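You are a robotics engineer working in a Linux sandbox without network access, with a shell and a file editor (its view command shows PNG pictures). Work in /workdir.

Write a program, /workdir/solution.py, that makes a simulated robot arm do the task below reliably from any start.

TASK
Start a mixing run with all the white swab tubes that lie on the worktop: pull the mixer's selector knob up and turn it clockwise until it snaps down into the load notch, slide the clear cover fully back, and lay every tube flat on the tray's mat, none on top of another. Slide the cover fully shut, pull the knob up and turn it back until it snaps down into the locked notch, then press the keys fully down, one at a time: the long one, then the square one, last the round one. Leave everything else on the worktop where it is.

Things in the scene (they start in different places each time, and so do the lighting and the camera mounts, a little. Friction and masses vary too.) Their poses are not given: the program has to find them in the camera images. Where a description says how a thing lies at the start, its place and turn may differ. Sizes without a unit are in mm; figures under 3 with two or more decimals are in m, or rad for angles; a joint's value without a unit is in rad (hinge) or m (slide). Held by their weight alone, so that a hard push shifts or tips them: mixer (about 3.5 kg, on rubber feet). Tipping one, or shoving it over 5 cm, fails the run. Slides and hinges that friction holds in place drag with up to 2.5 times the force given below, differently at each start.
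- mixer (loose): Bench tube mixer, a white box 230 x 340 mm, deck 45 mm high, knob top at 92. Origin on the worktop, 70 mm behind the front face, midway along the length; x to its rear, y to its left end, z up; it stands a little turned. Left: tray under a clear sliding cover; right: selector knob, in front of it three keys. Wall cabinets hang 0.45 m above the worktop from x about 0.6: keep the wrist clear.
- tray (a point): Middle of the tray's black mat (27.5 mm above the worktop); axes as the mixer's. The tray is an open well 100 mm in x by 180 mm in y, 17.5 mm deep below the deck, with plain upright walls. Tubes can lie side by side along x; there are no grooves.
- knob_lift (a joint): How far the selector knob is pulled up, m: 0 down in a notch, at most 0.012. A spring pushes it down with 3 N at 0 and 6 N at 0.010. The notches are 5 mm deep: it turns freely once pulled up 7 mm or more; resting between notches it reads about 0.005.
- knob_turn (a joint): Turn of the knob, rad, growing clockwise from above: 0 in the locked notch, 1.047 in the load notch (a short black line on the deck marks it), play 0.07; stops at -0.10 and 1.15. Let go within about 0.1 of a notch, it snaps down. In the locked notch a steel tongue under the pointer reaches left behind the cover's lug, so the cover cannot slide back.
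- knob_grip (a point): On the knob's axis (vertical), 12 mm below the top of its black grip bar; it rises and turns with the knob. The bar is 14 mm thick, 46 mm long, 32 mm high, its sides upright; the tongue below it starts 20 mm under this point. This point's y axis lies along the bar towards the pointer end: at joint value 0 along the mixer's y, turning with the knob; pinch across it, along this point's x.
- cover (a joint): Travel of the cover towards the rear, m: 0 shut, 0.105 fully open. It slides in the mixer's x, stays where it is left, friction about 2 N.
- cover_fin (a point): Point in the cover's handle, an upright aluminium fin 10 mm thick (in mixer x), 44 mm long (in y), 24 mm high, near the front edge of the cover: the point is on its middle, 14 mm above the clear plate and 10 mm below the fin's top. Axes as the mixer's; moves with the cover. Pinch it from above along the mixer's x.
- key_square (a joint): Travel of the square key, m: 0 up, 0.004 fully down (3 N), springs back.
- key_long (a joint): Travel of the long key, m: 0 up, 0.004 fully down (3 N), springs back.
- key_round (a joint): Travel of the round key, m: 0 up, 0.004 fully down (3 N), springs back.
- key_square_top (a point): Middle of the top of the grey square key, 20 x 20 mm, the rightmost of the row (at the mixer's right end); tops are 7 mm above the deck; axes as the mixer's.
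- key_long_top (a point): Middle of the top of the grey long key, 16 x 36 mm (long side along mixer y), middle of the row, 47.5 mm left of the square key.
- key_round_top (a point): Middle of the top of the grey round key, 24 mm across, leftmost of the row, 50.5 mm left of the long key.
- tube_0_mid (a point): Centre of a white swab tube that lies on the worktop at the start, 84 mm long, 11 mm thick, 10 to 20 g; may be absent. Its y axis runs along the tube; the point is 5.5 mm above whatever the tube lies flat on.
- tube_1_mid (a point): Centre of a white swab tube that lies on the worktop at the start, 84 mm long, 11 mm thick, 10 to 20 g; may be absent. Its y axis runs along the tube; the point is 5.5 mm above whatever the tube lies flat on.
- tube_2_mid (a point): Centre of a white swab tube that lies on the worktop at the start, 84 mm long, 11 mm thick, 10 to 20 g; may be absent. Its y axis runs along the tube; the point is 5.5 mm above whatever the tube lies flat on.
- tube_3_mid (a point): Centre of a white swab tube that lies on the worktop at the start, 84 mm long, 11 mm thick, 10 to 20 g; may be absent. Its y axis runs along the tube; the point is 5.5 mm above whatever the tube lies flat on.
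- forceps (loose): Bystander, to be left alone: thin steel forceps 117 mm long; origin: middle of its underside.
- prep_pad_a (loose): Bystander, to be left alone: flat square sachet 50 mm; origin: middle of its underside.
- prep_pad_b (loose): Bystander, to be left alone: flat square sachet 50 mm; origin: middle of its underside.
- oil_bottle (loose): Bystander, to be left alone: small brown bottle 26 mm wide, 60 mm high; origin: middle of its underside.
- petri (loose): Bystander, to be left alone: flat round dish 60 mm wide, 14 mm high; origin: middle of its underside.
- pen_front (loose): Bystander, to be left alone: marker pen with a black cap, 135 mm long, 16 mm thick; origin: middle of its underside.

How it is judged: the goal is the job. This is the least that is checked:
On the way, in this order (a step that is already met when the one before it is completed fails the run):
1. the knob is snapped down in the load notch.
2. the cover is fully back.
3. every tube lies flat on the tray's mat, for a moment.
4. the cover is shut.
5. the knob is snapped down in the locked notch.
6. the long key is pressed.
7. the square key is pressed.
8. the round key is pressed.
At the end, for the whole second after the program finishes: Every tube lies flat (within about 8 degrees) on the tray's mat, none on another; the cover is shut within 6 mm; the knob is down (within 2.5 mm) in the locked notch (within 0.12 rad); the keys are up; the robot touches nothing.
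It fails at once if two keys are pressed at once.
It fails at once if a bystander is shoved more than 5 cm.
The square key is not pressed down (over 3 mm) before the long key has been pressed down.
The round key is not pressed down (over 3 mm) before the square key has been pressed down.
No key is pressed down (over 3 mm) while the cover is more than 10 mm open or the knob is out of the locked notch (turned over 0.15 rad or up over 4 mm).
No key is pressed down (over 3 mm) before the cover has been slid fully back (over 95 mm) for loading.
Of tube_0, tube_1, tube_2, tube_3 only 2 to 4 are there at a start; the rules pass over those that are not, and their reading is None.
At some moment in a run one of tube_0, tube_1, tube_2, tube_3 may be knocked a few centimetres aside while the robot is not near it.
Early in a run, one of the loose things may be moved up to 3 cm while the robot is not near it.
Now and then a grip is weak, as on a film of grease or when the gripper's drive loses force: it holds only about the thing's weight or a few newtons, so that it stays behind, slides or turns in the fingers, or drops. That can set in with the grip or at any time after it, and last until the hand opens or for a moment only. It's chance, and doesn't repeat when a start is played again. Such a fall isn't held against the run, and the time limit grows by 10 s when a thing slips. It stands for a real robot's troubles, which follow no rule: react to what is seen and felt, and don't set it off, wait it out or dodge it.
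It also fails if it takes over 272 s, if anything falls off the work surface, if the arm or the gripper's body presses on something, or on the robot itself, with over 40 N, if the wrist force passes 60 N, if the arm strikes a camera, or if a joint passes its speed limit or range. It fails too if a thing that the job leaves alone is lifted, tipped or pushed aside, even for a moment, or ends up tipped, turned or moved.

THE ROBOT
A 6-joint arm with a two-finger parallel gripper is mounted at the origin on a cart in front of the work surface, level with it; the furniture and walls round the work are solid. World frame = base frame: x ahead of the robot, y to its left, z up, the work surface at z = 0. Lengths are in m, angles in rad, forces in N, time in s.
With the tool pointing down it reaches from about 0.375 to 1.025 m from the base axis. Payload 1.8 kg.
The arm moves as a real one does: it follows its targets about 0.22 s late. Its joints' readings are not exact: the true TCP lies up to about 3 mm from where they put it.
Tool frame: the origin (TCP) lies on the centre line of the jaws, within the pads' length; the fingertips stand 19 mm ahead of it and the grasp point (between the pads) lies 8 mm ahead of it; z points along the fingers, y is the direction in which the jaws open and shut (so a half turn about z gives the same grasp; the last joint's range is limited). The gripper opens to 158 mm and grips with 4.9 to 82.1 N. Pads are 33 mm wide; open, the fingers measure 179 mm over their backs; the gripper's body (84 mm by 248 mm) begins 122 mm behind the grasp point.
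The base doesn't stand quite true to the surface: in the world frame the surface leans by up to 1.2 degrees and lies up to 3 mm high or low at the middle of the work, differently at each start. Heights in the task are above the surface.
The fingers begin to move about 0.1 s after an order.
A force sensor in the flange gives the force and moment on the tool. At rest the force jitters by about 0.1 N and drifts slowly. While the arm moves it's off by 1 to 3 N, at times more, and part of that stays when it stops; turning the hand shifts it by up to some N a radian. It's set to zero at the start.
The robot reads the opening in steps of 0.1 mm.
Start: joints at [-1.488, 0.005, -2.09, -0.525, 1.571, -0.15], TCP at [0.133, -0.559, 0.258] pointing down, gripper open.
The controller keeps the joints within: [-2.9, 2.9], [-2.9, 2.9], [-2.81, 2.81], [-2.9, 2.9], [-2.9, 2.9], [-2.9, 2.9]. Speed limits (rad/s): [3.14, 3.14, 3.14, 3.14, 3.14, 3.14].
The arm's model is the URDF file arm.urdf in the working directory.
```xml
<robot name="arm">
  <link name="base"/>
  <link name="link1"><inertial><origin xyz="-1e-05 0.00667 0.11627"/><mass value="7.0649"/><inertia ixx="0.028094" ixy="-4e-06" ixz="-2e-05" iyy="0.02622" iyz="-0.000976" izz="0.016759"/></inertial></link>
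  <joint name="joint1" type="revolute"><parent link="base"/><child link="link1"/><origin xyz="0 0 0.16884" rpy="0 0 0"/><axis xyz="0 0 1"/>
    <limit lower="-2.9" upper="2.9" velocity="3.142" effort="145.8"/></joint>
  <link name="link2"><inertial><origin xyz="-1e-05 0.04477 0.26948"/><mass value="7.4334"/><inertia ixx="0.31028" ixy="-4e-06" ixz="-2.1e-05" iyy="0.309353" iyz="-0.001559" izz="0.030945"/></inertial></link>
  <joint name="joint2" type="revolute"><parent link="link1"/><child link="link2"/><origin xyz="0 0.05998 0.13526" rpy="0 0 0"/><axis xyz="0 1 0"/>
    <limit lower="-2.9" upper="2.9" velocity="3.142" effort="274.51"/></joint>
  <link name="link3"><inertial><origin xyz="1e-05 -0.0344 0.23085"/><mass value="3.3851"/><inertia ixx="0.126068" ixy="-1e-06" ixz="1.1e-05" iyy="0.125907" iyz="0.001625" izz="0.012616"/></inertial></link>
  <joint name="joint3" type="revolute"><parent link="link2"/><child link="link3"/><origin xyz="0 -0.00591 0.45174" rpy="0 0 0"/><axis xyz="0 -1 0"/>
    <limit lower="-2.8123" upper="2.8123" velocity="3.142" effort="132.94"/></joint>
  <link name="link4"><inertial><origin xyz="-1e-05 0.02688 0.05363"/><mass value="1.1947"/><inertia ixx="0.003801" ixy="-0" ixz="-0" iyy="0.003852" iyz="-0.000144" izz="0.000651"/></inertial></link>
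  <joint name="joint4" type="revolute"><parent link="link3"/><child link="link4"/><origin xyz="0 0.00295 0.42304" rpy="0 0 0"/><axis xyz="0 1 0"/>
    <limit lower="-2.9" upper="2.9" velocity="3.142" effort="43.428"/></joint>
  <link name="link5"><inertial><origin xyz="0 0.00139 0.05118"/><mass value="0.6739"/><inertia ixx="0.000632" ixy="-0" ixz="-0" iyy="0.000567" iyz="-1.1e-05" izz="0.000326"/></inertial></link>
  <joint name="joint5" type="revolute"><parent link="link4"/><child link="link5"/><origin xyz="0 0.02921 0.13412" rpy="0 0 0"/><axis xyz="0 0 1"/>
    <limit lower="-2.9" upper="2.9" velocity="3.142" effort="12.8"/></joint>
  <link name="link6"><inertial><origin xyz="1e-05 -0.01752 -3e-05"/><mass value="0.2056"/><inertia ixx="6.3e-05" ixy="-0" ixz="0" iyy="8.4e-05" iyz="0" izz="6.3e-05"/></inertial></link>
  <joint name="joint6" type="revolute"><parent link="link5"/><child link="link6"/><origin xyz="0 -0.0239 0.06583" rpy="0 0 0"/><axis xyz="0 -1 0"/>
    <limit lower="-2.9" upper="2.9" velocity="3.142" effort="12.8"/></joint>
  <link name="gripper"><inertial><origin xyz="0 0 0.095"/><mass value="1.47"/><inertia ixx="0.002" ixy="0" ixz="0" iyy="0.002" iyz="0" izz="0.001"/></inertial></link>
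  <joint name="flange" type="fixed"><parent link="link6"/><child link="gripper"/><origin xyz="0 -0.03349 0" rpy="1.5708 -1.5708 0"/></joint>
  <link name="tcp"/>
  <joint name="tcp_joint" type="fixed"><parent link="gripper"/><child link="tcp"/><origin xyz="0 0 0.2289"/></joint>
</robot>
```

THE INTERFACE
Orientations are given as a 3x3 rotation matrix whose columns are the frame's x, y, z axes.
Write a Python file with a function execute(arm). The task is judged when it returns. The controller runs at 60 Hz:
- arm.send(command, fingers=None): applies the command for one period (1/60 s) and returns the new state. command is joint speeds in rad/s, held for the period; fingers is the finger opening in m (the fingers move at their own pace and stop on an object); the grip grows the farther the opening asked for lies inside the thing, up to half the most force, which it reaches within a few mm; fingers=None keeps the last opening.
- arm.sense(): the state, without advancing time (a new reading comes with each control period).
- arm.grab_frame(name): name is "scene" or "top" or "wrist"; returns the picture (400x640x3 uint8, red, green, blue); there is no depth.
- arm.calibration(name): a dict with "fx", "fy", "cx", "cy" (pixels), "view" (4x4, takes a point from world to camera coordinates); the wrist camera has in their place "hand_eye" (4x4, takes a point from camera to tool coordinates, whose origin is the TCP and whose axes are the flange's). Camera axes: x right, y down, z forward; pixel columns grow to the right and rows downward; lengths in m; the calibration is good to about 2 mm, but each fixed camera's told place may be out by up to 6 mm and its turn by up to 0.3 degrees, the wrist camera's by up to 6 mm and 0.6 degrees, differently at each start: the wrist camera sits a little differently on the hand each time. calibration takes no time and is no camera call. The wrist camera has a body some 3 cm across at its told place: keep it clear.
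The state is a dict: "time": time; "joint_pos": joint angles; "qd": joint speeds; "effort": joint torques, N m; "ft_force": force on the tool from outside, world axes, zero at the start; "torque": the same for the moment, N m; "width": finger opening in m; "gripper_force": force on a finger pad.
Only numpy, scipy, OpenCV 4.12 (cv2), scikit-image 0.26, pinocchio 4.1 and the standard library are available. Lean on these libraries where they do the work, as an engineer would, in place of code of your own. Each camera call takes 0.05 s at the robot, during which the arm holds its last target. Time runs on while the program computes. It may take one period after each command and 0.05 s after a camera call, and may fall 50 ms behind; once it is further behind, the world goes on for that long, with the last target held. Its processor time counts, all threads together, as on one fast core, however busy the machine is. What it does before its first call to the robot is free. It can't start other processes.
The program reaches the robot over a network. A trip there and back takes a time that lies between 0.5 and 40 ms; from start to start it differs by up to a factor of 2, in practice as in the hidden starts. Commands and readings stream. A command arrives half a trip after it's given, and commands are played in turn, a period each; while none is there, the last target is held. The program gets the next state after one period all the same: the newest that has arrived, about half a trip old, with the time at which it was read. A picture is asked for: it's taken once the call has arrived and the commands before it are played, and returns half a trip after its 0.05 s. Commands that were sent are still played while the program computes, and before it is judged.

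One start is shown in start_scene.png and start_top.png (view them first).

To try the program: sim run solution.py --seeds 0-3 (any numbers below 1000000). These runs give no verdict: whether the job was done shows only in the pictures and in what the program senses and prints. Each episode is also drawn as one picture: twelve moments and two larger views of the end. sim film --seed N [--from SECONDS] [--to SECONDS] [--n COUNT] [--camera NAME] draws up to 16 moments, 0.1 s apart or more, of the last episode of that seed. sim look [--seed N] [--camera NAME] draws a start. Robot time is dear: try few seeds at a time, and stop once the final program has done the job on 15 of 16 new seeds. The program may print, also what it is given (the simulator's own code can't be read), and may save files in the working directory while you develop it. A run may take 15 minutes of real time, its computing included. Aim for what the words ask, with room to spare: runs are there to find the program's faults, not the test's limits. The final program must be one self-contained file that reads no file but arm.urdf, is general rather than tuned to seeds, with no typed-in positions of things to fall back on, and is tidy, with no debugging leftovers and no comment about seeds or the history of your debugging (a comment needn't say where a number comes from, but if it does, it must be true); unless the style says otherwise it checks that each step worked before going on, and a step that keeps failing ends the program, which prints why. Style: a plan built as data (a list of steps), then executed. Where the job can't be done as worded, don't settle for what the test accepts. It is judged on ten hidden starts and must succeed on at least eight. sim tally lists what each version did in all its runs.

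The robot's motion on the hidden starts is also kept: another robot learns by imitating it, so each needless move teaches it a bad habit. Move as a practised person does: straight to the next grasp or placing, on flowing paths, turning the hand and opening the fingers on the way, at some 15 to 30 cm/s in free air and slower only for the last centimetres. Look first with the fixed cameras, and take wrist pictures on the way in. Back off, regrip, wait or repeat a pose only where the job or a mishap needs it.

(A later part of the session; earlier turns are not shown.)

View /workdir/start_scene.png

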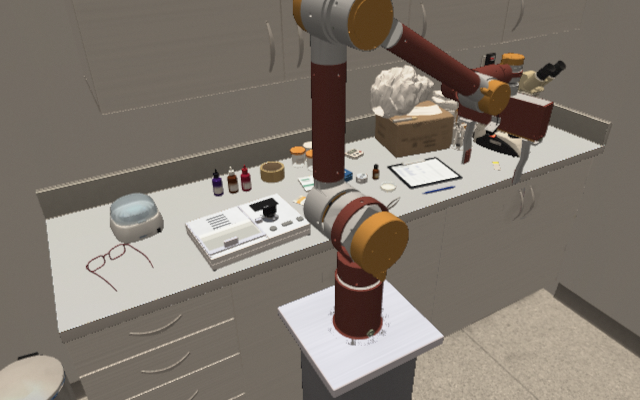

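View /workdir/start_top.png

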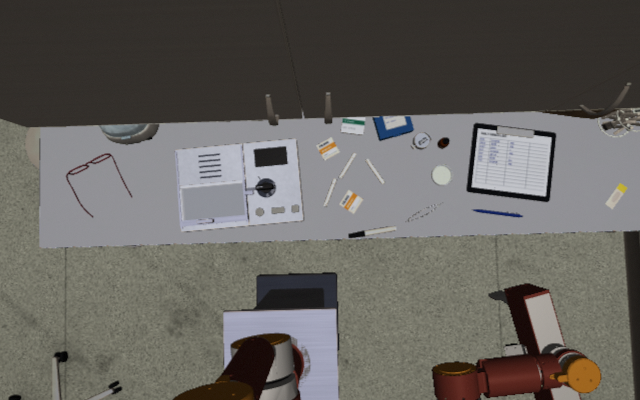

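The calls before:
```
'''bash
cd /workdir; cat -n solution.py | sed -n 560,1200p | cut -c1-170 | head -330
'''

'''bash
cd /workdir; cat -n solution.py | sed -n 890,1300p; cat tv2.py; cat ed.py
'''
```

```text
   560	    taken = np.linalg.norm(patch - floor, axis=2) > 0.07 * np.linalg.norm(floor)
   561	    return points[taken | ~open_floor][:, :2]
   562	
   563	
   564	def mixer_obstacles(tube, others):
   565	    """Points of the mixer, and of other tubes, that stand higher than the underside of a tube on it."""
   566	    points = strip(tube, np.arange(-40, 41) * 0.0015, np.arange(-30, 31) * 0.0015).reshape(-1, 3)[:, :2]
   567	    if tube.centre[2] < DECK_Z + 0.003:
   568	        taken = ~inside(points, WELL, -0.003)
   569	    else:
   570	        taken = np.linalg.norm(points - KNOB, axis=1) < 0.027
   571	        taken |= np.linalg.norm(points - KNOB - 0.04 * heading(np.pi / 2 - LOAD), axis=1) < 0.016
   572	        taken |= inside(points, (FIN[0] + OPEN, FIN[0] + OPEN, FIN[1] - 0.017, FIN[1] + 0.017), 0.006)
   573	        taken |= on_keys(points)
   574	    return np.vstack([points[taken]] + [
   575	        strip(other, np.linspace(-0.042, 0.042, 40), (-0.0055, 0.0055)).reshape(-1, 3)[:, :2] for other in others])
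   576	
   577	
   578	def on_keys(points):
   579	    x, y = KEYS["long"]
   580	    return inside(points, (x, x, KEYS["square"][1], KEYS["round"][1]), 0.013)
   581	
   582	
   583	def plan_grasp(tube, obstacles):
   584	    """How far from a tube's middle to pinch it, how wide to open, and the room this leaves the fingers."""
   585	    u, v = np.abs((obstacles - tube.centre[:2]) @ planar(0, 0, tube.angle)[:2, :2]).T
   586	    along = (obstacles - tube.centre[:2]) @ heading(tube.angle)
   587	    other = (v > 0.0115) | (u > TUBE_LENGTH / 2 + 0.007)        # not the tube's own blurred outline
   588	    along, v = along[other], v[other]
   589	    options = []
   590	    for offset in (0, -0.007, 0.007, -0.014, 0.014, -0.02, 0.02, -0.026, 0.026):
   591	        for opening in (0.024, 0.017):
   592	            room = np.maximum(np.abs(along - offset) - 0.0165, v - opening / 2 - 0.011).min(initial=1)
   593	            options.append((min(room, 0.005) - 0.02 * abs(offset) + 0.1 * opening, Grasp(offset, opening, room)))
   594	    return max(options)[1]
   595	
   596	
   597	def DEBUG(*a):
   598	    pass
   599	
   600	
   601	# ========================================= Motion =========================================
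   602	
   603	# A pose is (x, y, z, yaw, lean about x, lean about y) in the world, the tool pointing down.
   604	# A Via is a corner of a path: `speed` and `fingers` hold on the way to it, and the corner is
   605	# rounded from `blend` before it to `blend` after it.
   606	Via = namedtuple("Via", "pose speed blend fingers", defaults=(FAST, 0.03, None))
   607	METRIC = np.array([1, 1, 1, TURN_LEVER, TURN_LEVER, TURN_LEVER])
   608	
   609	
   610	def rotation(pose):
   611	    c, s = heading(pose[3])
   612	    return pin.exp3(np.array([pose[4], pose[5], 0.0])) @ np.array([[c, s, 0], [s, -c, 0], [0, 0, -1]])
   613	
   614	
   615	def trajectory(start, vias):
   616	    """One pose per control period along the rounded path, and the index of the via it heads for."""
   617	    corners = np.array([start] + [via.pose for via in vias]) * METRIC
   618	    legs = np.diff(corners, axis=0)
   619	    lengths = np.maximum(np.linalg.norm(legs, axis=1), 1e-9)
   620	    points, leg_of, here = [], [], corners[0]
   621	    for i, via in enumerate(vias):
   622	        corner, last = corners[i + 1], i == len(vias) - 1
   623	        before = 0 if last else min(via.blend / lengths[i], 0.5)
   624	        after = np.zeros(6) if last else legs[i + 1] * min(via.blend / lengths[i + 1], 0.5)
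   625	        entry = corner - legs[i] * before
   626	        points.append(np.linspace(here, entry, 40, endpoint=last))
   627	        leg_of += [i] * 40
   628	        if not last:
   629	            here, t = corner + after, np.linspace(0, 1, 24, endpoint=False)[:, None]
   630	            points.append((1 - t) ** 2 * entry + 2 * t * (1 - t) * corner + t ** 2 * here)
   631	            leg_of += [i] * 12 + [i + 1] * 12
   632	    points, leg_of = np.vstack(points), np.array(leg_of)
   633	    keep = np.r_[True, np.linalg.norm(np.diff(points, axis=0), axis=1) > 1e-8]
   634	    points, leg_of = points[keep], leg_of[keep]
   635	    if len(points) < 3:
   636	        return corners[-1:] / METRIC, [len(vias) - 1]
   637	    chords = np.diff(points, axis=0)
   638	    ds = np.linalg.norm(chords, axis=1)
   639	    s = np.r_[0, np.cumsum(ds)]
   640	    bend = np.linalg.norm(np.diff(chords / ds[:, None], axis=0), axis=1) * 2 / (ds[1:] + ds[:-1])
   641	    limit = np.array([via.speed for via in vias])[leg_of] ** 2
   642	    limit = np.r_[0, np.minimum(limit[1:-1], ACCEL / (bend + 1e-9)), 0]
   643	    rising = 2 * ACCEL * s + np.minimum.accumulate(limit - 2 * ACCEL * s)
   644	    falling = -2 * ACCEL * s + np.minimum.accumulate((limit + 2 * ACCEL * s)[::-1])[::-1]
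   645	    speed = np.sqrt(np.maximum(np.minimum(rising, falling), 0))
   646	    times = np.r_[0, np.cumsum(2 * ds / (speed[1:] + speed[:-1]))]
   647	    ticks = np.arange(1, np.ceil(times[-1] / DT) + 1) * DT
   648	    poses = np.array([np.interp(ticks, times, column) for column in points.T]).T / METRIC
   649	    return poses, leg_of[np.minimum(np.searchsorted(times, ticks), len(times) - 1)]
   650	
   651	
   652	class Robot:
   653	    """Cartesian moves with a force guard."""
   654	
   655	    def __init__(self, arm):
   656	        self.model = pin.buildModelFromUrdf(str(URDF))
   657	        self.data, self.tcp = self.model.createData(), self.model.getFrameId("tcp")
   658	        self.arm, self.state = arm, arm.sense()
   659	        self.joints = START_JOINTS.copy()       # the controller's target, which our speeds add to
   660	        tool = self.forward(self.joints)
   661	        self.target = np.r_[tool[:3, 3], np.arctan2(tool[1, 0], tool[0, 0]), 0, 0]
   662	        self.start_rotation = self.rotation = tool[:3, :3]
   663	        self.bias = np.zeros(3)                 # the force sensor's offset, which turns with the hand
   664	        self.readings = deque([np.zeros(6)], 15)
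   665	
   666	    def forward(self, joints):
   667	        pin.framesForwardKinematics(self.model, self.data, np.asarray(joints, float))
   668	        return self.data.oMf[self.tcp].homogeneous.copy()
   669	
   670	    @property
   671	    def position(self):
   672	        return self.forward(self.state["joint_pos"])[:3, 3]
   673	
   674	    @property
   675	    def yaw(self):
   676	        tool = self.forward(self.state["joint_pos"])
   677	        return self.target[3] + wrap_half(np.arctan2(tool[1, 0], tool[0, 0]) - self.target[3])
   678	
   679	    @property
   680	    def width(self):
   681	        return self.state["width"]
   682	
   683	    def wrench(self, periods=3):
   684	        """Force and moment from outside, averaged over the last periods."""
   685	        offset = np.r_[(self.rotation - self.start_rotation) @ self.bias, 0, 0, 0]
   686	        return np.mean(list(self.readings)[-periods:], axis=0) - offset
   687	
   688	    def learn_bias(self):
   689	        """To be called in free air, with the hand turned well away from its start."""
   690	        self.bias += np.linalg.lstsq(self.rotation - self.start_rotation, self.wrench(15)[:3], rcond=0.2)[0]
   691	
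   692	    def tick(self, pose=None, fingers=None):
   693	        """One control period, heading for a pose or holding the last."""
   694	        if pose is not None:
   695	            self.target = np.array(pose)
   696	            self.target[2] = min(pose[2], CABINET_Z + 0.004 + max(0, CABINET_X - pose[0]))
   697	        joints, wanted = self.joints.copy(), rotation(self.target)
   698	        for _ in range(2):
   699	            tool = self.forward(joints)
   700	            error = np.r_[self.target[:3] - tool[:3, 3], pin.log3(wanted @ tool[:3, :3].T)]
   701	            J = pin.computeFrameJacobian(self.model, self.data, joints, self.tcp, pin.LOCAL_WORLD_ALIGNED)
   702	            joints += np.linalg.solve(J, error)
   703	        limit = self.model.upperPositionLimit - 0.03
   704	        speeds = (np.clip(joints, -limit, limit) - self.joints) / DT
   705	        speeds /= max(1, np.abs(speeds).max() / MAX_JOINT_SPEED)
   706	        self.joints += speeds * DT
   707	        self.state = self.arm.send(speeds, fingers)
   708	        self.rotation = self.forward(self.state["joint_pos"])[:3, :3]
   709	        self.readings.append(np.r_[self.state["ft_force"], self.state["torque"]])
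   710	
   711	    def halt(self):
   712	        """Bring the target back to where the lagging arm really is."""
   713	        self.tick(np.r_[self.position, self.yaw, self.target[4:]])
   714	
   715	    def move(self, vias, until=None, settle=None, give=np.zeros((3, 3))):
   716	        """Follow a path, then wait for the arm to come within `settle` of its end.
   717	
   718	        Stops early and returns True as soon as until() holds. The hand yields to forces in
   719	        the directions that `give` projects onto.
   720	        """
   721	        poses, legs = trajectory(self.target, vias)
   722	        shift = np.zeros(6)
   723	        for i in range(len(poses) + (45 if settle else 0)):
   724	            if i >= len(poses) and np.hypot(np.linalg.norm(self.position - self.target[:3]),
   725	                                            0.05 * (self.yaw - self.target[3])) < settle:
   726	                break
   727	            k, force = min(i, len(poses) - 1), self.wrench()[:3]
   728	            if i > LAG / DT and np.linalg.norm(force) > BUMP_FORCE:
   729	                self.halt()
   730	                raise StepFailed("the hand ran into something")
   731	            shift[:3] += give @ force * GIVE * DT
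   732	            self.tick(poses[k] + shift, vias[legs[k]].fingers)
   733	            if until and until():
   734	                self.halt()
   735	                return True
   736	        return False
   737	
   738	    def fingers(self, opening):
   739	        """Open or close the fingers and wait until they have stopped."""
   740	        widths = deque(maxlen=4)
   741	        for i in range(60):
   742	            self.tick(fingers=opening)
   743	            widths.append(self.width)
   744	            if i >= 12 and np.ptp(widths) < 0.0004:
   745	                break
   746	
   747	    def wait(self, seconds):
   748	        for _ in range(round(seconds / DT)):
   749	            self.tick()
   750	
   751	    def wrist_picture(self):
   752	        """A wrist picture and the tool's pose at the moment it was taken."""
   753	        before = self.arm.sense()
   754	        image = self.arm.grab_frame("wrist")
   755	        self.state = after = self.arm.sense()
   756	        span = max(after["time"] - before["time"], 1e-6)
   757	        share = np.clip(1 - SHUTTER_AGE / span, 0, 1)
   758	        return image, self.forward((1 - share) * before["joint_pos"] + share * after["joint_pos"])
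   759	
   760	
   761	# ========================================== Job ==========================================
   762	
   763	# A Stop is a Via in the mixer's frame. A yaw of None is filled in, so the hand turns on the way.
   764	Stop = namedtuple("Stop", "x y z yaw speed blend fingers", defaults=(None, FAST, 0.03, None))
   765	
   766	
   767	class Job:
   768	    """The steps of the task. Each checks its result and raises StepFailed if it is not right."""
   769	
   770	    def __init__(self, arm):
   771	        self.robot = Robot(arm)
   772	        self.sight = Sight(self.robot)
   773	        self.knob_turn, self.cover = LOCKED, SHUT
   774	        self.tray = []              # the tubes that lie flat on the mat
   775	        self.tray_known = True      # False after a mishap that may have changed that
   776	        self.expected = 0           # how many tubes there are
   777	        self.references = []        # top pictures of the open mixer before any tube was lifted
   778	        self.worktop_z = 0.0        # where the worktop was last felt
   779	
   780	    # ---- Moving in the mixer's frame ----
   781	
   782	    @property
   783	    def mixer_yaw(self):
   784	        return np.arctan2(self.sight.mixer[1, 0], self.sight.mixer[0, 0])
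   785	
   786	    def local(self, position):
   787	        return apply(np.linalg.inv(self.sight.mixer), position)
   788	
   789	    @property
   790	    def here(self):
   791	        return Stop(*self.local(self.robot.target[:3]), self.robot.target[3] - self.mixer_yaw)
   792	
   793	    def go(self, stops, **options):
   794	        stops = [self.here] + list(stops)
   795	        points = np.array([stop[:3] for stop in stops])
   796	        along = np.r_[0, np.cumsum(np.linalg.norm(np.diff(points, axis=0), axis=1) + 1e-6)]
   797	        known = [i for i, stop in enumerate(stops) if stop.yaw is not None]
   798	        yaws = np.interp(along, along[known], [stops[i].yaw for i in known]) + self.mixer_yaw
   799	        up = self.sight.mixer[:3, 2]
   800	        vias = [Via(np.r_[point, yaw, -up[1], up[0]], *stop[4:])
   801	                for point, yaw, stop in zip(apply(self.sight.mixer, points), yaws, stops)]
   802	        return self.robot.move(vias[1:], **options)
   803	
   804	    def route(self, goal, front=-np.inf):
   805	        """Stops from here to a goal at travel height, clear of the knob and the cabinets.
   806	
   807	        The cabinets may leave no room to rise above the knob, so the open fingers slide onto
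   808	        and off its bar from the side. The way over the knob keeps behind x = `front`.
   809	        """
   810	        here, stops = self.here, []
   811	        at_knob = [np.linalg.norm(np.array(stop[:2]) - KNOB) < 0.03 for stop in (here, goal)]
   812	        if all(at_knob):
   813	            return [goal]
   814	        side = np.sign(here.y - goal.y)
   815	        if at_knob[0]:
   816	            stops.append(Stop(KNOB[0], KNOB[1] - 0.055 * side, LOW_Z, ACROSS, blend=0.02))
   817	        elif here.z < LOW_Z - 0.01:
   818	            z = HIGH_Z if np.linalg.norm(np.array(here[:2]) - KNOB) < 0.1 else LOW_Z
   819	            stops.append(here._replace(z=z, blend=np.clip(0.6 * (LOW_Z - here.z), 0.02, 0.04)))
   820	        if at_knob[1]:
   821	            stops.append(Stop(KNOB[0], KNOB[1] + 0.06 * side, LOW_Z, ACROSS, fingers=goal.fingers))
   822	        elif not at_knob[0]:
   823	            for y in KNOB[1] + np.array([0.06, -0.06]) * side:
   824	                if min(here.y, goal.y) < y < max(here.y, goal.y):
   825	                    x = max(here.x + (goal.x - here.x) * (y - here.y) / (goal.y - here.y), front)
   826	                    x -= max(0, apply(self.sight.mixer, [x, y, 0])[0] - (CABINET_X - 0.025))
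   827	                    stops.append(Stop(x, y, HIGH_Z, blend=0.05, fingers=goal.fingers))
   828	        return stops + [goal]
   829	
   830	    def pushes(self, direction, force):
   831	        """A test for the hand meeting `force` against a direction in the mixer's frame."""
   832	        axis = self.sight.mixer[:3, :3] @ direction
   833	        return lambda: -self.robot.wrench()[:3] @ axis > force
   834	
   835	    def pinch(self, thickness, name, squeeze=SQUEEZE):
   836	        self.robot.fingers(thickness - squeeze)
   837	        if abs(self.robot.width - thickness) > 0.0016:
   838	            raise StepFailed(f"the fingers did not close on the {name}")
   839	
   840	    # ---- Steps ----
   841	
   842	    def look_around(self):
   843	        self.sight.calibrate_mount()
   844	        self.expected = len(self.on_worktop(self.sight.find_mixer(), RIGHT_OF_MIXER))
   845	
   846	    def approach_mixer(self):
   847	        """Swing round to the knob's right and see exactly where the mixer stands."""
   848	        swing = self.local([0.44, -0.28, 0.19])
   849	        self.go([Stop(*swing, blend=0.25, fingers=0.044)] * bool(self.here.y < swing[1]) + [
   850	            Stop(KNOB[0], KNOB[1] - 0.098, LOW_Z + 0.004, ACROSS),
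   851	            Stop(KNOB[0], KNOB[1] - 0.078, LOW_Z + 0.003, ACROSS, SLOW)])
   852	        self.robot.learn_bias()
   853	        self.sight.track_mixer(search=True)
   854	
   855	    def turn_knob(self, notch):
   856	        robot = self.robot
   857	
   858	        def opening():
   859	            """Wide enough for the hand to turn round the bar, unless all is lined up anyway."""
   860	            return 0.044 if max(abs(self.knob_turn), abs(self.here.yaw - ACROSS)) < 0.2 else 0.080
   861	
   862	        grip = Stop(*KNOB, KNOB_GRIP_Z, ACROSS - self.knob_turn, NEAR, fingers=opening())
   863	        self.go(self.route(grip), settle=0.001)
   864	        try:
   865	            self.pinch(KNOB_BAR, "knob")
   866	            raised = grip._replace(z=KNOB_GRIP_Z + KNOB_LIFT, speed=SLOW, fingers=None)
   867	            self.go([raised], settle=0.004)
   868	            rest = robot.wrench(4)
   869	            DEBUG("lift", rest.round(2), self.local(robot.position))
   870	            if rest[2] > -3.5:
   871	                raise StepFailed("the knob stayed down")
   872	            if self.go([raised._replace(yaw=ACROSS - notch, speed=0.22)],
   873	                       until=lambda: abs(robot.wrench()[5] - rest[5]) > 0.8 or robot.width > KNOB_BAR + 0.004):
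   874	                raise StepFailed("the knob does not turn")
   875	            robot.wait(0.25)
   876	            self.knob_turn = notch
   877	        finally:
   878	            robot.fingers(opening())
   879	            self.knob_turn, lift = read_knob(self.sight.track_mixer())
   880	            DEBUG("knob", self.knob_turn, lift)
   881	        if abs(self.knob_turn - notch) > 0.09 or lift > 0.003:
   882	            raise StepFailed("the knob has not snapped into its notch")
   883	
   884	    def slide_cover(self, travel):
   885	        robot = self.robot
   886	        grip = Stop(FIN[0] + self.cover, FIN[1], FIN_GRIP_Z, ACROSS, NEAR, fingers=0.036)
   887	        above = grip._replace(z=LOW_Z - 0.003, speed=FAST, blend=0.02)
   888	        on_fin = np.linalg.norm(np.subtract(self.here[:3], grip[:3])) < 0.015
   889	        self.go(([] if on_fin else self.route(above)) + [grip], settle=0.0015)
```

```text
   890	        way, slide = 1 if travel == OPEN else -1, self.sight.mixer[:3, 0]
   891	        try:
   892	            self.pinch(FIN_THICK, "cover's fin", 0.002)
   893	            end = grip._replace(x=FIN[0] + travel, fingers=None)
   894	            stopped = self.go([end._replace(x=end.x - 0.002 * way, speed=0.15, blend=0.001),
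   895	                               end._replace(x=end.x + 0.010 * way, speed=CREEP)],
   896	                              until=self.pushes([way, 0, 0], 9.0), give=np.eye(3) - np.outer(slide, slide))
   897	        finally:
   898	            lag = way * (robot.width - FIN_THICK) / 2
   899	            self.cover = np.clip(self.local(robot.position)[0] - FIN[0] - lag, SHUT, OPEN)
   900	            DEBUG("cover", self.cover, robot.width)
   901	            robot.fingers(max(0.036, robot.width + 0.01))
   902	        if not stopped or abs(self.cover - travel) > 0.003:
   903	            raise StepFailed("the cover has not reached its stop")
   904	        self.cover = travel
   905	
   906	    def load_tube(self, number):
   907	        """Bring the number of tubes in the tray up to `number`."""
   908	        if len(self.tray) < number:
   909	            choice = self.next_tube(number)
   910	            if choice:
   911	                self.lay(*self.pick(*choice))
   912	        if len(self.tray) < number:
   913	            raise StepFailed("the tube is not lying in the tray")
   914	
   915	    def check_loaded(self):
   916	        """Make sure that no tube is left outside the tray, loading any that is."""
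   917	        while not self.tray_known or len(self.tray) < self.expected or self.on_worktop(self.sight.top(), RIGHT_OF_MIXER):
   918	            choice = self.next_tube(self.expected)
   919	            if choice is None:
   920	                return
   921	            self.lay(*self.pick(*choice))
   922	
   923	    # ---- Handling tubes ----
   924	
   925	    def on_worktop(self, view, box, largest=TUBE_LIMITS):
   926	        return [tube for tube in find_tubes(view, box, 0.0, largest)
   927	                if inside(apply(self.sight.mixer, tube.centre), WORKTOP)]
   928	
   929	    def easiest(self, view, tubes):
   930	        """The tube with room for the fingers that is nearest the tray, and its grasp."""
   931	        choices = [(tube, plan_grasp(tube, worktop_obstacles(view, tube))) for tube in tubes]
   932	        return max(choices, key=lambda c: (c[1].room > 0.002, c[1].offset == 0, c[0].centre[1]))
   933	
   934	    def next_tube(self, wanted):
   935	        """The next tube to fetch and its grasp; None if the tray turns out to hold the wanted number."""
   936	        here = self.here
   937	        if here.y < BODY[2]:
   938	            # A pick went wrong or the tube fell: it should be close by.
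   939	            self.go([here._replace(z=max(here.z, LOW_Z), speed=NEAR, fingers=0.060)], settle=0.003)
   940	            view = self.sight.wrist()
   941	            tubes = self.on_worktop(view, (here.x - 0.13, here.x + 0.13, here.y - 0.13, here.y + 0.13))
   942	            if tubes:
   943	                tube = min(tubes, key=lambda t: np.linalg.norm(t.centre[:2] - here[:2]))
   944	                return tube, plan_grasp(tube, worktop_obstacles(view, tube))
   945	        elif self.tray_known and self.free_slot()[1] > TIGHT:
   946	            view = self.sight.top()
   947	            if not self.tray:
   948	                self.sight.align_top(view)
   949	            if not self.references:
   950	                self.references.append(view.image)
   951	            tubes = self.on_worktop(view, RIGHT_OF_MIXER)
   952	            self.expected = max(self.expected, len(self.tray) + len(tubes))
   953	            if tubes:
   954	                return self.easiest(view, tubes)
   955	        return self.search(wanted)
   956	
   957	    def search(self, wanted):
   958	        """Stand back from the tray, take stock of it, and look everywhere for a tube to fetch."""
   959	        self.go(self.route(Stop(-0.060, 0.125, LOW_Z + 0.005, 0.0, fingers=0.044)), settle=0.001)
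   960	        self.tray, astray = survey_tray(self.sight.track_mixer())
   961	        self.tray_known = not astray
   962	        top = self.sight.top()
   963	        tubes = self.on_worktop(top, ROUND_MIXER)
   964	        if not astray and not tubes and len(self.tray) >= wanted:
   965	            return None
   966	        if not astray and self.free_slot()[1] <= TIGHT:
   967	            astray = [self.tray.pop(np.argmax([abs(tube.angle) for tube in self.tray]))]
   968	        if astray:
   969	            return astray[0], plan_grasp(astray[0], mixer_obstacles(astray[0], self.tray))
   970	        choice = self.easiest(top, tubes) if tubes else self.stray(top)
   971	        if not choice:
   972	            # The arm itself may be hiding it.
   973	            self.go(self.route(Stop(0.0, BODY[2] - 0.12, HIGH_Z, 0.0)), settle=0.002)
   974	            choice = self.stray(self.sight.top())
   975	        if not choice:
   976	            raise StepFailed("a tube is missing")
   977	        return choice
   978	
   979	    def stray(self, top):
   980	        """A tube that has fallen on the mixer or rolled up against something, found as a change in the scene."""
   981	        changed = changes(top, self.references or [top.image])
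   982	        for tube in find_tubes(changed, np.add(BODY, (-0.05, 0.05, -0.05, 0.05)), DECK_Z, LOOSE_LIMITS):
   983	            if inside(tube.centre, BODY) and not inside(tube.centre, WELL, 0.002):
   984	                return tube, plan_grasp(tube, mixer_obstacles(tube, []))
   985	        tubes = [tube for tube in self.on_worktop(changed, ROUND_MIXER, LOOSE_LIMITS)
   986	                 if stands_out(top, tube) and not is_pen(top, tube)]
   987	        tubes = tubes or self.on_worktop(top, ROUND_MIXER, (LOOSE_LIMITS[0], TUBE_LIMITS[1]))
   988	        return self.easiest(top, tubes) if tubes else None
   989	
   990	    def free_slot(self):
   991	        """The y at which to lay the next tube, and the room there. The tray fills from its far end."""
   992	        ys = np.arange(WELL[3], WELL[2], -0.001)
   993	        room = np.minimum(WELL[3] - ys, ys - WELL[2]) - 0.001
   994	        for tube in self.tray:
   995	            reach = TUBE_THICK / 2 + TUBE_LENGTH / 2 * abs(np.sin(tube.angle))
   996	            room = np.minimum(room, np.abs(ys - tube.centre[1]) - reach)
   997	        best = np.argmax(np.minimum(room, ROOMY))
   998	        return ys[best], room[best]
   999	
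  1000	    def hand_yaw(self, tube):
  1001	        """Of the two yaws that grasp a tube, the one in the wrist's range that takes less turning."""
  1002	        x, y, _ = apply(self.sight.mixer, tube.centre)
  1003	        yaws = [a for a in wrap_half(tube.angle) + np.pi * np.arange(-1, 2)
  1004	                if abs(a + self.mixer_yaw - np.arctan2(y, x)) < 2.6]
  1005	        return min(yaws, key=lambda a: abs(a - self.here.yaw) + abs(a))
  1006	
  1007	    def close_look(self, tube):
  1008	        """The tube as the wrist camera sees it from just above."""
  1009	        view, (x, y, _) = self.sight.wrist(), tube.centre
  1010	        for seen in self.on_worktop(view, (x - 0.07, x + 0.07, y - 0.07, y + 0.07), (LOOSE_LIMITS[0], TUBE_LIMITS[1])):
  1011	            if np.linalg.norm(seen.centre - tube.centre) < 0.015:
  1012	                DEBUG("tube", (seen.centre - tube.centre).round(4), wrap_half(seen.angle - tube.angle))
  1013	                return seen
  1014	        if not stands_out(view, tube) or is_pen(view, tube):
  1015	            raise StepFailed("the tube is not where it was")
  1016	        DEBUG("tube by top")
  1017	        return tube
  1018	
  1019	    def pick(self, tube, grasp):
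  1020	        """Pinch a tube. Returns the grip and how far ahead of it, along the tool's x, the tube's middle is."""
  1021	        robot = self.robot
  1022	        floor, offset = tube.centre[2] - TUBE_THICK / 2, grasp.offset * heading(tube.angle)
  1023	        above = Stop(*(tube.centre[:2] + offset), LOW_Z, self.hand_yaw(tube), fingers=0.052)
  1024	        on_mixer = floor > MAT_Z / 2
  1025	        DEBUG("pick", tube.centre.round(4), round(tube.angle, 2), np.round(grasp, 4))
  1026	        if on_mixer:
  1027	            self.tray_known &= not inside(tube.centre, WELL)
  1028	            self.go(self.route(above._replace(z=HIGH_Z, fingers=grasp.opening)))
  1029	        else:
  1030	            self.go(self.route(above) + [above._replace(z=0.075, speed=NEAR)])
  1031	            tube, floor = self.close_look(tube), self.worktop_z
  1032	
  1033	        # The last millimetres are crept, until the fingertips touch what the tube lies on.
  1034	        yaw = above.yaw + wrap_half(tube.angle - above.yaw)
  1035	        doubt = 0.008 if on_mixer or grasp.room < 0 else 0.003
  1036	        grip = Stop(*(tube.centre[:2] + offset), floor + TIP + doubt, yaw, SLOW, 0.001, grasp.opening)
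  1037	        lowest = floor + TIP - 0.006
  1038	        fingertips = strip(Tube(np.array(grip[:3]), yaw), np.linspace(-0.017, 0.017, 5), np.linspace(-0.023, 0.023, 7))
  1039	        if on_keys(fingertips).any():
  1040	            lowest = KEY_Z + TIP - 0.001
  1041	        try:
  1042	            if self.go([grip._replace(z=grip.z + 0.022, speed=NEAR, blend=0.01), grip, grip._replace(z=lowest, speed=CREEP)],
  1043	                       settle=0.001, until=self.pushes([0, 0, -1], 3.5)):
  1044	                touch = self.local(robot.position)[2] - TIP
  1045	                DEBUG("touched", touch)
  1046	                if not on_mixer and abs(touch) < 0.005:
  1047	                    self.worktop_z = touch
  1048	                robot.target[2] += 1.5 * TIP_GAP
  1049	            if len(self.references) == 1:
  1050	                robot.tick(fingers=TUBE_THICK - SQUEEZE)
  1051	                self.references.append(self.sight.top().image)
  1052	            self.pinch(TUBE_THICK, "tube")
  1053	        except StepFailed:
  1054	            robot.fingers(max(grasp.opening, robot.width + 0.004))
  1055	            raise
  1056	        return self.here, -offset @ heading(yaw)
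  1057	
  1058	    def dropped(self):
  1059	        return self.robot.width < TUBE_THICK - 0.003
  1060	
  1061	    def carry(self, grip, above):
  1062	        """Take the pinched tube to the tray; put it back if the grip weakens while over the worktop."""
  1063	        robot, pad_forces = self.robot, deque([np.inf], 6)
  1064	
  1065	        def in_trouble():
  1066	            pad_forces.append(robot.state["gripper_force"])
  1067	            return self.dropped() or max(pad_forces) < 8 and self.local(robot.position)[1] < BODY[2] - 0.06
  1068	
  1069	        stops = self.route(above, front=-0.01) + [above._replace(z=0.090, speed=NEAR)]     # clear of the worktop's edge
  1070	        if self.go(stops, until=in_trouble) and not self.dropped():
  1071	            lands = self.pushes([0, 0, -1], 5.0)
  1072	            self.go([grip._replace(z=max(self.here.z, grip.z + 0.005)), grip._replace(z=grip.z + 0.002, speed=NEAR)],
  1073	                    settle=0.002, until=lambda: self.dropped() or lands())
  1074	            raise StepFailed("the grip on the tube is weak")
  1075	
  1076	    def aim(self, ahead):
  1077	        """From above the tray, see how the tube sits in the fingers. Returns the x for the hand."""
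  1078	        for _ in range(3):
  1079	            if self.dropped():
  1080	                raise StepFailed("the tube slipped out of the fingers")
  1081	            view = self.sight.track_mixer()
  1082	            tool = np.linalg.inv(self.sight.mixer) @ view.tool
  1083	            held = Tube(np.array([0, 0, TIP + TIP_GAP - TUBE_THICK / 2]), 0.0)
  1084	            reach = np.arange(0.012, ahead + TUBE_LENGTH / 2 + 0.008, 0.0005)
  1085	            spine = view.sample(apply(tool, strip(held, reach, np.linspace(-0.003, 0.003, 5))), view.grey)
  1086	            mat = np.flatnonzero(spine.max(axis=1) < tube_level(view))
  1087	            if mat.size:
  1088	                ahead = reach[mat[0]] - TUBE_LENGTH / 2 - 0.001
  1089	                break
  1090	            # Its end is not over the black mat, so it has slid towards the cover.
  1091	            ahead = min(ahead + 0.012, 0.03)
  1092	            self.go([self.here._replace(x=-ahead)], settle=0.003)
  1093	        if all(abs(tube.angle) < 0.15 for tube in self.tray):
  1094	            view.hide(strip(held, (0, ahead + 0.045), (-0.0075, 0.0075)).reshape(-1, 3), view.to_camera @ tool)
  1095	            row = tubes_in_row(view)
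  1096	            DEBUG("row", [t.centre[1].round(3) for t in row])
  1097	            if len(row) == len(self.tray) - 1:
  1098	                row.append(Tube(np.array([0, tool[1, 3] - 0.007, held.centre[2]]), 0.0))     # hidden by the held one
  1099	            if len(row) == len(self.tray):
  1100	                self.tray = row
  1101	        DEBUG("ahead", ahead)
  1102	        return np.clip(-0.001 - ahead, -0.031, 0.029)
  1103	
  1104	    def lay(self, grip, ahead):
  1105	        """Carry the pinched tube to the tray and lay it down along the mixer's x."""
  1106	        robot, opening = self.robot, 0.022
  1107	        try:
  1108	            self.carry(grip, Stop(-0.001 - ahead, self.free_slot()[0], LOW_Z + 0.005, 0.0))
  1109	            x, (y, room) = self.aim(ahead), self.free_slot()
  1110	            opening = np.clip(2 * room - 0.024, 0.015, opening)
  1111	            down = Stop(x, y, MAT_Z + TIP + TIP_GAP, 0.0, 0.015)
  1112	            self.go([down._replace(z=down.z + 0.028, speed=NEAR, blend=0.01),
  1113	                     down._replace(z=down.z + 0.003, speed=SLOW, blend=0.001), down],
  1114	                    settle=0.001, until=self.pushes([0, 0, -1], 4.0))
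  1115	            DEBUG("placed", self.local(robot.position), robot.width)
  1116	            if self.dropped() or self.local(robot.position)[2] > down.z + 0.005:
  1117	                raise StepFailed("the tube did not come down flat")
  1118	        except StepFailed:
  1119	            self.tray_known &= self.here.y < BODY[2]
  1120	            robot.fingers(opening)
  1121	            robot.wait(0.4)
  1122	            raise
  1123	        robot.fingers(opening)
  1124	        self.tray.append(Tube(np.array([0, y, MAT_Z + TUBE_THICK / 2]), 0.0))
  1125	        self.tray_known &= len(tubes_in_row(self.sight.track_mixer())) == len(self.tray)
  1126	        DEBUG("known", self.tray_known)
  1127	
  1128	    def press_key(self, name):
  1129	        here = self.here
  1130	        above = Stop(*KEYS[name], KEY_Z + TIP + 0.016, ACROSS, blend=0.01, fingers=0.0)
  1131	        stops = [here._replace(z=above.z, blend=0.008), above] if here.z < above.z else self.route(above)
  1132	        self.go(stops + [above._replace(z=KEY_Z + TIP + 0.002, speed=NEAR)])
  1133	        pressed = self.go([above._replace(z=KEY_Z + TIP - 0.0015, speed=0.03, blend=0.001),
  1134	                           above._replace(z=KEY_Z + TIP - KEY_TRAVEL - 0.005, speed=CREEP)],
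  1135	                          until=self.pushes([0, 0, -1], 6.0))
  1136	        depth = KEY_Z + TIP - self.local(self.robot.position)[2]
  1137	        DEBUG("key", pressed, depth)
  1138	        if not pressed or abs(depth - KEY_TRAVEL) > 0.0025:
  1139	            raise StepFailed("the key did not go fully down")
  1140	
  1141	    def withdraw(self):
  1142	        self.go([self.here._replace(z=LOW_Z, speed=NEAR)], settle=0.003)
  1143	
  1144	
  1145	def make_plan(tubes):
  1146	    """The job as a list of (step, arguments...)."""
  1147	    return [
  1148	        (Job.approach_mixer,),
  1149	        (Job.turn_knob, LOAD),
  1150	        (Job.slide_cover, OPEN),
  1151	        *((Job.load_tube, number + 1) for number in range(tubes)),
  1152	        (Job.check_loaded,),
  1153	        (Job.slide_cover, SHUT),
  1154	        (Job.turn_knob, LOCKED),
  1155	        *((Job.press_key, name) for name in ("long", "square", "round")),
  1156	        (Job.withdraw,),
  1157	    ]
  1158	
  1159	
  1160	def run(job, step, *arguments):
  1161	    """Do one step, trying again if it fails. Returns whether it was done."""
  1162	    name = " ".join([step.__name__, *map(str, arguments)])
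  1163	    for _ in range(ATTEMPTS):
  1164	        try:
  1165	            step(job, *arguments)
  1166	            return True
  1167	        except StepFailed as failure:
  1168	            reason = failure
  1169	            print(f"{name}: {reason}")
  1170	    print(f"Stopped: {name} failed {ATTEMPTS} times; last, {reason}.")
  1171	    return False
  1172	
  1173	
  1174	def execute(arm):
  1175	    job = Job(arm)
  1176	    if run(job, Job.look_around) and all(run(job, *step) for step in make_plan(job.expected)):
  1177	        print("The mixing run is started.")
import solution as S, time, sys
from u import *
d=pickle.load(open(glob.glob('d/start*')[0],'rb'))
class A:
    def calibration(s,n): return d[n][0]
    def grab_frame(s,n): return cv2.imread(f'looks/{n}_{s.seed}.png')[...,::-1].copy()
class R: arm=A(); width=.1578
ims=[]
for seed in range(10,70):
    R.arm.seed=seed;s=S.Sight(R);v=s.find_mixer();J=S.Job.__new__(S.Job);J.sight=s
    pen=[];isp=S.__dict__.setdefault("_isp",S.is_pen);S.is_pen=lambda v,t:(isp(v,t) and (pen.append(1) or True))
    t0=time.process_time();tubes=J.on_worktop(v,S.RIGHT_OF_MIXER);t1=time.process_time();t2=J.on_worktop(v,S.ROUND_MIXER,(.106,.0145))
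    G=[S.plan_grasp(t,S.worktop_obstacles(v,t)) for t in tubes]
    print(seed,len(tubes),len(t2),pen,end=" | ")
    im=cv2.resize(v.image,None,fx=1.2,fy=1.2)
    for p in v.project(S.MARKS[::3,:3]): cv2.circle(im,tuple((p*1.2).astype(int)),1,(0,255,0),-1)
    for T,c in ((t2,(0,0,255)),(tubes,(255,0,0))):
      for t in T:
        e=np.r_[S.heading(t.angle),0]*.042;p=(v.project([t.centre-e,t.centre+e])*1.2).astype(int);cv2.line(im,p[0],p[1],c)
    ims.append(cv2.putText(im[125:315,140:610].copy(),str(seed),(2,14),0,.5,(255,255,0)))
save('m.png',np.vstack([np.hstack(ims[i:i+4]) for i in range(24,60,4)]))
class Ed:
    def __init__(s,f='solution.py'): s.f=f;s.s=open(f).read()
    def rep(s,a,b):
        assert s.s.count(a)==1,(s.s.count(a),a); s.s=s.s.replace(a,b)
    def between(s,a,b,new):
        i=s.s.index(a);j=s.s.index(b,i+1);s.s=s.s[:i]+new+s.s[j:]
    def save(s): open(s.f,'w').write(s.s)
```

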